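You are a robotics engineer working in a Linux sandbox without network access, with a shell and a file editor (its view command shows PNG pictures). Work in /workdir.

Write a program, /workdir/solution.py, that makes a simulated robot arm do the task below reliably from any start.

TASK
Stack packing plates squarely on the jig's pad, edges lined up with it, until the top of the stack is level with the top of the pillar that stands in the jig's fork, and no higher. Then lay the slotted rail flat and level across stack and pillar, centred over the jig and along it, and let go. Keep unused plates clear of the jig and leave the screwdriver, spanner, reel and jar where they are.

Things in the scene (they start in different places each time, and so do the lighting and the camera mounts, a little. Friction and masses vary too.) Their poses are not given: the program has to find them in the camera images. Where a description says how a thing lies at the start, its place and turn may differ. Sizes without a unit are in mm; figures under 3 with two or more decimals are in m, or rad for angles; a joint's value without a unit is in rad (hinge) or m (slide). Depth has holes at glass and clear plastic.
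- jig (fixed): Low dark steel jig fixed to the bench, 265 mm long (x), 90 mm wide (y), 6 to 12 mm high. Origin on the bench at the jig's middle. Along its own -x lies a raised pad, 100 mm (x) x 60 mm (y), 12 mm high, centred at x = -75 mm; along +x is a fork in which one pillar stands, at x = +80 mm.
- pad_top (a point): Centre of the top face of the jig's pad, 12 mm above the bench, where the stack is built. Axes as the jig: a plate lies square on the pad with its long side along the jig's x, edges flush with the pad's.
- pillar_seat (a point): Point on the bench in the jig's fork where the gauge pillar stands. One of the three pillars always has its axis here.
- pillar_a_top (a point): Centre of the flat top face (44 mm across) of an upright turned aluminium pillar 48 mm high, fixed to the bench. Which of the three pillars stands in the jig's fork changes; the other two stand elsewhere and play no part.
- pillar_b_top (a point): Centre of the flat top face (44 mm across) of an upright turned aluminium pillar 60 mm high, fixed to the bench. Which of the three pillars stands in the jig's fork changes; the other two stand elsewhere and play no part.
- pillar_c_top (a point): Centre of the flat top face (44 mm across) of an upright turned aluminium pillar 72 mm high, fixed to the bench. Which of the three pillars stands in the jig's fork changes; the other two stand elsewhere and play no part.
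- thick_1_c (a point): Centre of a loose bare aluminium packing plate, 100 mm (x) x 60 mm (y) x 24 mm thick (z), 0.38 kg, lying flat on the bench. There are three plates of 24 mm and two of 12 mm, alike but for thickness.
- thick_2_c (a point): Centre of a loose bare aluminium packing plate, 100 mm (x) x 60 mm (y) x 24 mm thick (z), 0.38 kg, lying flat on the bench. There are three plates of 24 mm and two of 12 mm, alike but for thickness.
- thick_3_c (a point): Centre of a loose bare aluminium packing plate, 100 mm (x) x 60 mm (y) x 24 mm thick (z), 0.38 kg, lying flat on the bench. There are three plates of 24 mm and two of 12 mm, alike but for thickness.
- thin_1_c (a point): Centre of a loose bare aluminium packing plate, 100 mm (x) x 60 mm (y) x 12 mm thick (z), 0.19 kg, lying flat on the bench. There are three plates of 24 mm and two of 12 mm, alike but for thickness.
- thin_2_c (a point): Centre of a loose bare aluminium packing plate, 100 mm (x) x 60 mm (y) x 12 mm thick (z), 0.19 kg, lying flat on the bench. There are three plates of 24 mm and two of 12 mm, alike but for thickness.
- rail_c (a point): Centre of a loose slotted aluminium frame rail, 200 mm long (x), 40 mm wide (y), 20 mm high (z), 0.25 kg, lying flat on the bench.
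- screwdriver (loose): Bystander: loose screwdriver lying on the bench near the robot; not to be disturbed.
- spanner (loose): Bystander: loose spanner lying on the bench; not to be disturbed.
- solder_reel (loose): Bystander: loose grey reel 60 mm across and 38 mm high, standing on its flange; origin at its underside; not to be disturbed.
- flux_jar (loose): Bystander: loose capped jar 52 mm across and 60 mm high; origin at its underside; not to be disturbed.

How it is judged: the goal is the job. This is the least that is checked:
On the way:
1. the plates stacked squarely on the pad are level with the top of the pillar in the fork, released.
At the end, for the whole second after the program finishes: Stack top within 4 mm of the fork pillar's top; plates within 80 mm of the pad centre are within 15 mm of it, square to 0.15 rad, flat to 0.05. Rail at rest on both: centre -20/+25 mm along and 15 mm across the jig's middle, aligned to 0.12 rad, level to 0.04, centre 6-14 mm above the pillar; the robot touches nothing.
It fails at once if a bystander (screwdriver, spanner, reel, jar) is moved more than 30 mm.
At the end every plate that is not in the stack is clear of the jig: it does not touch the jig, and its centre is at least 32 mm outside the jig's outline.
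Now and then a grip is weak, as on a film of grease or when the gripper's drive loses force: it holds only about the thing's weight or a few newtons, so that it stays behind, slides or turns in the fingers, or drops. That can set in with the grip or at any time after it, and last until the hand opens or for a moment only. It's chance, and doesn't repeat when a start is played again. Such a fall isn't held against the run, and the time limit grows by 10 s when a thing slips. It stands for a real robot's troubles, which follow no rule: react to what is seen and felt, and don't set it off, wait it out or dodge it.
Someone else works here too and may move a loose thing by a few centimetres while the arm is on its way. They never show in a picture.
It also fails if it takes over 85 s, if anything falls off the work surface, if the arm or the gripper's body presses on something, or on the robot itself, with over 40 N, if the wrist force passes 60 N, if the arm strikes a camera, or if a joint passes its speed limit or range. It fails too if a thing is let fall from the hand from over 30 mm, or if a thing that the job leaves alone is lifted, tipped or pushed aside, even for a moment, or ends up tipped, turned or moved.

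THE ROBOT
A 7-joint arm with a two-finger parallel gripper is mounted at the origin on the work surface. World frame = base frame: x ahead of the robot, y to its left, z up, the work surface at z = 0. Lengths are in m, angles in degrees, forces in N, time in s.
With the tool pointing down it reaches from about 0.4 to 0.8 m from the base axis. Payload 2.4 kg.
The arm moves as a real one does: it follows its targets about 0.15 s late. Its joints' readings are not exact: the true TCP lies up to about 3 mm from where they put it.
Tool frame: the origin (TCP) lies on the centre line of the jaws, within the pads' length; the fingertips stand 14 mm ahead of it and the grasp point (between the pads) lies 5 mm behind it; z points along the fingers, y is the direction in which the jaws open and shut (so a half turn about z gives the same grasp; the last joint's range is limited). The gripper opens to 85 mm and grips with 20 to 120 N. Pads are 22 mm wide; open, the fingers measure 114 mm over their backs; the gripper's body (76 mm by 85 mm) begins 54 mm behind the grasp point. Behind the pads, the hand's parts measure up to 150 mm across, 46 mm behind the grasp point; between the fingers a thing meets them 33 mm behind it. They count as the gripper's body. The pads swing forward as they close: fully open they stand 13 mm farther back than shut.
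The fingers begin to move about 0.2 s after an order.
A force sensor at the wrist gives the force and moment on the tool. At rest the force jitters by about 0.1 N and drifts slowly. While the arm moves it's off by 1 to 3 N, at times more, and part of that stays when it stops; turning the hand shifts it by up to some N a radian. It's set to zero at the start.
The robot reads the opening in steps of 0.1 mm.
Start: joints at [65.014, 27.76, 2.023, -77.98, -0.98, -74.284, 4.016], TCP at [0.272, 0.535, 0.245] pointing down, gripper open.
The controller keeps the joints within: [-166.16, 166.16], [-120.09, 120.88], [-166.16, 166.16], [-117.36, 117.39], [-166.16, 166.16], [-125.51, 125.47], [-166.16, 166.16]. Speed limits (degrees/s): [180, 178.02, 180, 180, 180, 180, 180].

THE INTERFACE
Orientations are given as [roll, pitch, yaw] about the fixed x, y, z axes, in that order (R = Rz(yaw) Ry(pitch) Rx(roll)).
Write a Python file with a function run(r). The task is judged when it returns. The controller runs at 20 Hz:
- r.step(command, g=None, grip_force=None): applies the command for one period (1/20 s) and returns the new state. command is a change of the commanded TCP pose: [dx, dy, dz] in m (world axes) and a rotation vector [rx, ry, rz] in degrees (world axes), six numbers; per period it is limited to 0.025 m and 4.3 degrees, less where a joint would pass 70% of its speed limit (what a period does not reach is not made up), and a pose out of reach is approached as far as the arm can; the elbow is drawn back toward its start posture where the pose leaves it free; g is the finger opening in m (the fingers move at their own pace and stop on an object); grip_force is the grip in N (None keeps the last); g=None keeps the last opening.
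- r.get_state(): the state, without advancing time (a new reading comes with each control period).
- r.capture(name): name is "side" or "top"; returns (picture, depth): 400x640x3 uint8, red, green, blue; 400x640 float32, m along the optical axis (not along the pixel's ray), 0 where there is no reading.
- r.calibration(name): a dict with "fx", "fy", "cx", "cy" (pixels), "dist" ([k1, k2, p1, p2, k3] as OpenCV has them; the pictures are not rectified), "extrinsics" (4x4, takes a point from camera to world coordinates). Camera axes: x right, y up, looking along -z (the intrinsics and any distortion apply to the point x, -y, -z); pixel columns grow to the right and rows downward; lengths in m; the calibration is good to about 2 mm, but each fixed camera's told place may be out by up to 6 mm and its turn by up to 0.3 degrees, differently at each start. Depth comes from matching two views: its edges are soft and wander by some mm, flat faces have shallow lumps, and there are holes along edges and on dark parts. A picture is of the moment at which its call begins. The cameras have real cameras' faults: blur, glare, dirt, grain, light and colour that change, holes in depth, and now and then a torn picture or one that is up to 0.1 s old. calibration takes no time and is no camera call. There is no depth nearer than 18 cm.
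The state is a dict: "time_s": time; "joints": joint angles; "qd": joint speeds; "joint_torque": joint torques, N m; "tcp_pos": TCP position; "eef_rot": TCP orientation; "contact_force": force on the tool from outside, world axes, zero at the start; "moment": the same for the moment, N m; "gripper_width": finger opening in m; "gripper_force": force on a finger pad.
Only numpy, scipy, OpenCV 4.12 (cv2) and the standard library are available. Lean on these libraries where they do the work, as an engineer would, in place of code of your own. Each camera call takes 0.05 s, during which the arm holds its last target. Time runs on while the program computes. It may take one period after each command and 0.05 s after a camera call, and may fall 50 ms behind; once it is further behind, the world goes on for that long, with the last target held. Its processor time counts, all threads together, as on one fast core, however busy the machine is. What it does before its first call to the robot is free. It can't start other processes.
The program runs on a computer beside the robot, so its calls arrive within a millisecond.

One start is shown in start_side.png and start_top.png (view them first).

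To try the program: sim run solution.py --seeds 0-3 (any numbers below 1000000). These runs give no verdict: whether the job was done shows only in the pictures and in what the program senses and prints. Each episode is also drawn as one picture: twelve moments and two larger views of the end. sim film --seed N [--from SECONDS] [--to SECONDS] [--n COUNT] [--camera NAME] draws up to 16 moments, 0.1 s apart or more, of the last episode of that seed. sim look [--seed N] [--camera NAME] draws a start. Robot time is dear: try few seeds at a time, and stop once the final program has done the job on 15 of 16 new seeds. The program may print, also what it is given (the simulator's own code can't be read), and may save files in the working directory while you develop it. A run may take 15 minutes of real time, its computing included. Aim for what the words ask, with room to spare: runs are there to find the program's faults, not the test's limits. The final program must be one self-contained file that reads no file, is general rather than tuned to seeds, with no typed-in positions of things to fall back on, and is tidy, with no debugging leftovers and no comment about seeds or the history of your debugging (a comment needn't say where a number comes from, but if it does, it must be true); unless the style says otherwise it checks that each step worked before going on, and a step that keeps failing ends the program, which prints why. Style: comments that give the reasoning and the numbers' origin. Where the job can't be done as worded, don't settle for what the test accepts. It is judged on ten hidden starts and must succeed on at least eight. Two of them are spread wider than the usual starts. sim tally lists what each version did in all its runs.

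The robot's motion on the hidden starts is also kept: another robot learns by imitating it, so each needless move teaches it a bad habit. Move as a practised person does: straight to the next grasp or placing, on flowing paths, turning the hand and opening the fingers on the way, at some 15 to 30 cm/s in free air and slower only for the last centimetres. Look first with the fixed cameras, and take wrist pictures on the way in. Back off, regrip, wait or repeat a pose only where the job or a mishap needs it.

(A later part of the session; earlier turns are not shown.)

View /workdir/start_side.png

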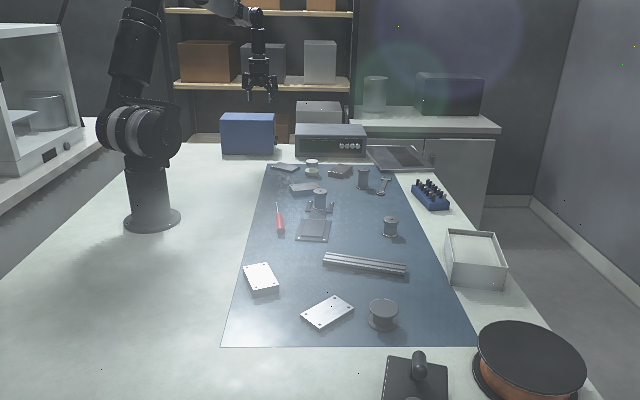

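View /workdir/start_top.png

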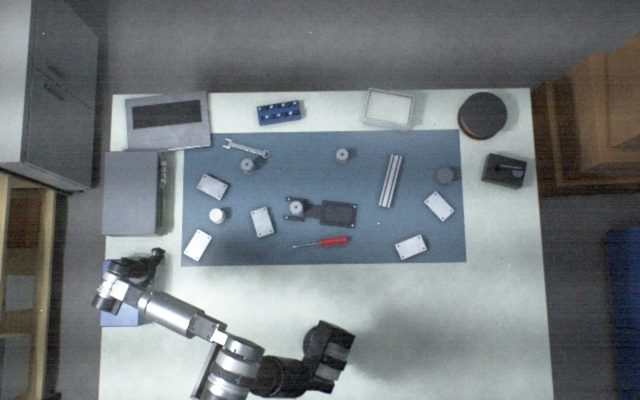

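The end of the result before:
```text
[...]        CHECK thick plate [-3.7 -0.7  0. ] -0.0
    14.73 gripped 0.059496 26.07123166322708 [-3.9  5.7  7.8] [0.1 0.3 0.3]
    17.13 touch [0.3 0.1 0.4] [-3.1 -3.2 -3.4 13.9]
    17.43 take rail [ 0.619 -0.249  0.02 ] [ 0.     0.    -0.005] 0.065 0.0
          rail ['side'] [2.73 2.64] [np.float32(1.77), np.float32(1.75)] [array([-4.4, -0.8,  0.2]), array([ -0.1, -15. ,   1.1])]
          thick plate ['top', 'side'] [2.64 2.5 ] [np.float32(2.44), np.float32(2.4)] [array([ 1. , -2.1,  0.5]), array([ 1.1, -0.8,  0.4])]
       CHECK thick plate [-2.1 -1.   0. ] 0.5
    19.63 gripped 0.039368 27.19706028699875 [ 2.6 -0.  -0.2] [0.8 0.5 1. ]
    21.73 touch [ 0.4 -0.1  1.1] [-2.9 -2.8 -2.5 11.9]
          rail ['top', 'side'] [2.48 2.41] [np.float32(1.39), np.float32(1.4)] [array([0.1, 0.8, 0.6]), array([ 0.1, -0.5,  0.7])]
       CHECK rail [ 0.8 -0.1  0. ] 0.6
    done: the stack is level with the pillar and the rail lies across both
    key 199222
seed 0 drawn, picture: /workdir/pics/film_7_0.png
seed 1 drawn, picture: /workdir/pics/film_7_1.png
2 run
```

```bash
cd /workdir; cat > lg.py <<'E'
import pickle,numpy as np,sys
d=pickle.load(open('data/r%s.pkl'%sys.argv[1],'rb'));L=d['log']
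c=np.cumsum([l[0][:3] for l in L],0)+d['shots'][0][1]['tcp_pos']
a=list(map(float,sys.argv[2:]))
for i,(cm,g,s) in enumerate(L):
    t=s['time_s']
    if any(x<=t<=y for x,y in zip(a[::2],a[1::2])): print('%.2f'%t,(c[i]*1e3).round(1),(s['tcp_pos']*1e3).round(1),round(s['eef_rot'][2]),s['contact_force'].round(1),s['moment'].round(2),round(g,3),round(s['gripper_width']*1e3,1),round(s['gripper_force'],1))
E
python3 lg.py 199222 4.1 5.3 10.9 12.3
```

View /workdir/pics/film_7_1.png

```text
4.11 [335.7 375.1  11.9] [336.6 376.   21.1] 67 [ 0.6  0.5 -0.3] [ 0.02 -0.02 -0.  ] 0.085 85.0 0.0
4.16 [335.7 375.1  11.6] [336.3 375.4  17.4] 67 [ 0.3  0.3 -0.1] [-0.01  0.01  0.01] 0.085 85.0 0.0
4.21 [335.7 375.1  11.6] [336.  375.   14.5] 67 [ 0.4 -0.1 -0.5] [-0.    0.02 -0.02] 0.0 85.0 0.0
4.26 [335.7 375.1  11.6] [335.7 374.9  12.9] 67 [ 0.2 -0.1 -0.3] [-0.01 -0.   -0.  ] 0.0 85.0 0.0
4.31 [335.7 375.1  11.6] [335.7 375.1  12.2] 67 [ 0.3  0.2 -0.2] [ 0.01  0.01 -0.01] 0.0 85.0 0.0
4.36 [335.7 375.1  11.6] [335.8 375.3  12. ] 67 [0.1 0.4 0. ] [ 0.01  0.   -0.01] 0.0 85.0 0.0
4.41 [335.7 375.1  11.6] [335.9 375.4  12. ] 67 [-0.1  0.3  0. ] [-0.01  0.01  0.01] 0.0 79.5 0.0
4.46 [335.7 375.1  11.6] [336.  375.5  12. ] 67 [-0.1  0.2 -0. ] [0.   0.01 0.02] 0.0 72.8 0.0
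4.51 [335.7 375.1  11.6] [336.  375.5  12. ] 67 [-0.   0.2 -0.1] [-0.   -0.01 -0.01] 0.0 65.9 0.0
4.56 [335.7 375.1  11.6] [336.2 375.6  12.2] 67 [-3.5 -2.6 13.2] [-0.54  0.69 -0.  ] 0.0 59.5 24.0
4.61 [335.7 375.1  12.7] [336.2 375.7  12.2] 67 [-0.  -0.5 13.8] [-0.13  0.14  0.  ] 0.0 59.5 28.4
4.66 [335.7 375.1  16.1] [336.2 375.7  12.3] 67 [0.6 0.3 6.3] [ 0.07  0.04 -0.  ] 0.0 59.5 27.6
4.71 [335.7 375.1  21.7] [336.  375.6  12.5] 67 [ 0.3  0.2 -4.5] [ 0.04 -0.01 -0.01] 0.0 59.5 27.8
4.76 [336.1 373.9  29.4] [335.3 374.9  13.9] 67 [ 0.7  0.3 -3.2] [ 0.03 -0.05 -0.  ] 0.0 59.5 27.5
4.81 [337.5 369.7  38.5] [334.4 374.1  17.2] 67 [ 0.5  0.4 -3.1] [-0.   -0.06  0.02] 0.0 59.3 27.5
4.86 [340.2 361.9  47.7] [333.9 373.2  22.9] 67 [-0.4  1.2 -3.3] [0.08 0.08 0.  ] 0.0 59.2 27.4
4.91 [343.6 351.4  56. ] [335.  371.6  31. ] 67 [-1.   1.2 -3.1] [ 0.1   0.12 -0.01] 0.0 58.6 27.0
4.96 [347.4 339.8  63. ] [338.  367.8  40.3] 67 [-1.1  0.8 -0.2] [ 0.09  0.04 -0.01] 0.0 51.9 0.0
5.01 [349.5 333.6  68. ] [341.2 360.8  49.3] 68 [-0.3  0.9  0.7] [ 0.05 -0.    0.01] 0.085 44.3 0.0
5.06 [350.6 330.5  70.5] [344.4 352.   57.3] 68 [-0.7  0.1  0.4] [-0.03 -0.02  0.01] 0.085 36.6 0.0
5.11 [350.6 330.5  70.5] [347.2 343.9  63.7] 68 [ 0.6 -0.5  0.8] [-0.08 -0.02  0.01] 0.085 28.6 0.0
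5.16 [350.6 330.5  70.5] [349.4 338.2  68.2] 68 [ 0.4 -1.2  1.1] [-0.07 -0.03 -0.  ] 0.085 20.6 0.0
5.21 [350.6 330.5  70.5] [350.7 335.   70.5] 68 [ 0.7 -0.2  0.7] [-0.06 -0.02  0.01] 0.085 26.5 0.0
5.26 [350.6 330.5  70.5] [351.1 333.4  71.2] 68 [0.4 0.5 0. ] [-0.02 -0.01 -0.  ] 0.085 33.9 0.0
10.93 [459.6 -80.   55.8] [454.9 -60.   75.9] 88 [ 1.3  0.2 -2.4] [-0.08 -0.04  0.01] 0.0 59.5 27.7
10.98 [460.1 -82.5  50.1] [456.4 -68.6  69.5] 89 [ 1.2 -0.4 -2.8] [-0.08 -0.02 -0.  ] 0.0 59.5 27.7
11.03 [460.4 -84.   45.1] [457.4 -75.   63.1] 89 [ 0.5 -0.3 -2.9] [-0.07 -0.03 -0.02] 0.0 59.5 27.7
11.08 [460.6 -84.8  41. ] [458.  -79.4  57. ] 89 [-0.1 -0.1 -2.7] [-0.05 -0.   -0.  ] 0.0 59.5 27.7
11.13 [460.6 -85.   37.5] [458.6 -82.1  51.3] 89 [ 0.6  0.4 -4. ] [-0.06  0.02 -0.02] 0.0 59.5 27.7
11.18 [460.6 -85.1  34.7] [459.4 -83.6  46.4] 89 [ 0.6  0.7 -3.5] [-0.02 -0.01 -0.  ] 0.0 59.5 27.7
11.23 [460.6 -85.1  32.3] [460.2 -84.2  42.3] 90 [ 0.7  0.9 -3.6] [ 0.01 -0.01  0.02] 0.0 59.5 27.7
11.28 [460.6 -85.1  30.4] [461.  -84.3  39. ] 90 [ 0.9  1.  -3.6] [ 0.01  0.01 -0.02] 0.0 59.5 27.7
11.33 [460.6 -85.1  28.9] [461.6 -84.3  36.2] 90 [ 1.   1.5 -3.5] [ 0.03 -0.03 -0.01] 0.0 59.5 27.7
11.38 [460.6 -85.1  27.6] [461.7 -84.3  33.8] 90 [ 1.2  1.1 -3.3] [ 0.02 -0.03 -0.01] 0.0 59.5 27.7
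11.43 [460.6 -85.1  26.5] [461.6 -84.2  31.7] 90 [ 0.6  0.7 -3.8] [ 0.03 -0.   -0.  ] 0.0 59.5 27.7
11.48 [460.6 -85.1  25.7] [461.4 -84.2  30. ] 90 [ 0.9  0.9 -3.6] [0.02 0.01 0.  ] 0.0 59.5 27.7
11.53 [460.6 -85.1  24.9] [461.3 -84.3  28.6] 90 [ 0.9  0.6 -3.5] [ 0.04  0.   -0.01] 0.0 59.5 27.7
11.58 [460.6 -85.1  24.2] [461.2 -84.4  27.5] 90 [ 0.9  1.1 -3.5] [ 0.03 -0.01 -0.01] 0.0 59.5 27.7
11.63 [460.6 -85.1  23.4] [461.2 -84.4  26.5] 90 [ 0.6  0.9 -3.5] [ 0.03  0.01 -0.01] 0.0 59.5 27.7
11.68 [460.6 -85.1  22.7] [461.2 -84.5  25.6] 90 [ 0.6  0.6 -3.6] [ 0.02  0.01 -0.02] 0.0 59.5 27.7
11.73 [460.6 -85.1  21.9] [461.1 -84.6  24.8] 90 [ 0.9  0.8 -3.6] [ 0.01  0.01 -0.02] 0.0 59.5 27.7
11.78 [460.6 -85.1  21.2] [461.1 -84.6  24.2] 90 [-1.   3.5 18.6] [ 0.55  0.89 -0.03] 0.0 59.5 30.4
11.83 [460.6 -85.1  24.2] [461.1 -84.6  24.2] 90 [-1.8  4.8 27.3] [ 0.78  1.24 -0.04] 0.078 59.5 31.4
11.88 [460.6 -85.1  24.2] [461.1 -84.6  24.2] 90 [-1.6  4.7 24.6] [ 0.75  1.12 -0.05] 0.078 59.5 31.2
11.93 [460.6 -85.1  24.2] [461.1 -84.6  24.3] 90 [-0.6  3.2 11.5] [ 0.5   0.66 -0.03] 0.078 59.5 29.6
11.98 [460.6 -85.1  24.2] [461.1 -84.6  24.3] 90 [-0.4  2.9  8.7] [ 0.46  0.6  -0.05] 0.078 59.5 29.3
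12.03 [460.6 -85.1  24.2] [461.2 -84.7  24.3] 90 [1.4 0.6 0.6] [-0.01 -0.04 -0.  ] 0.078 65.3 0.0
12.08 [460.6 -85.1  24.2] [461.2 -84.7  24.2] 90 [1.3 0.5 0.1] [ 0.   -0.04 -0.01] 0.078 72.2 0.0
12.13 [460.6 -85.1  25.4] [461.1 -84.7  24.2] 90 [0.9 0.8 0. ] [-0.   -0.01 -0.  ] 0.078 77.6 0.0
12.18 [460.6 -85.1  28.8] [461.1 -84.6  24.3] 90 [ 1.   0.9 -0.2] [ 0.01 -0.02 -0.01] 0.078 78.0 0.0
12.23 [460.6 -85.1  34.4] [460.5 -84.5  24.8] 90 [ 0.7  1.3 -0.3] [-0.   -0.02 -0.01] 0.078 78.0 0.0
12.28 [460.6 -85.1  42.2] [459.6 -84.1  26.6] 90 [ 0.8  0.9 -0.9] [ 0.01 -0.03 -0.03] 0.078 78.0 0.0
```

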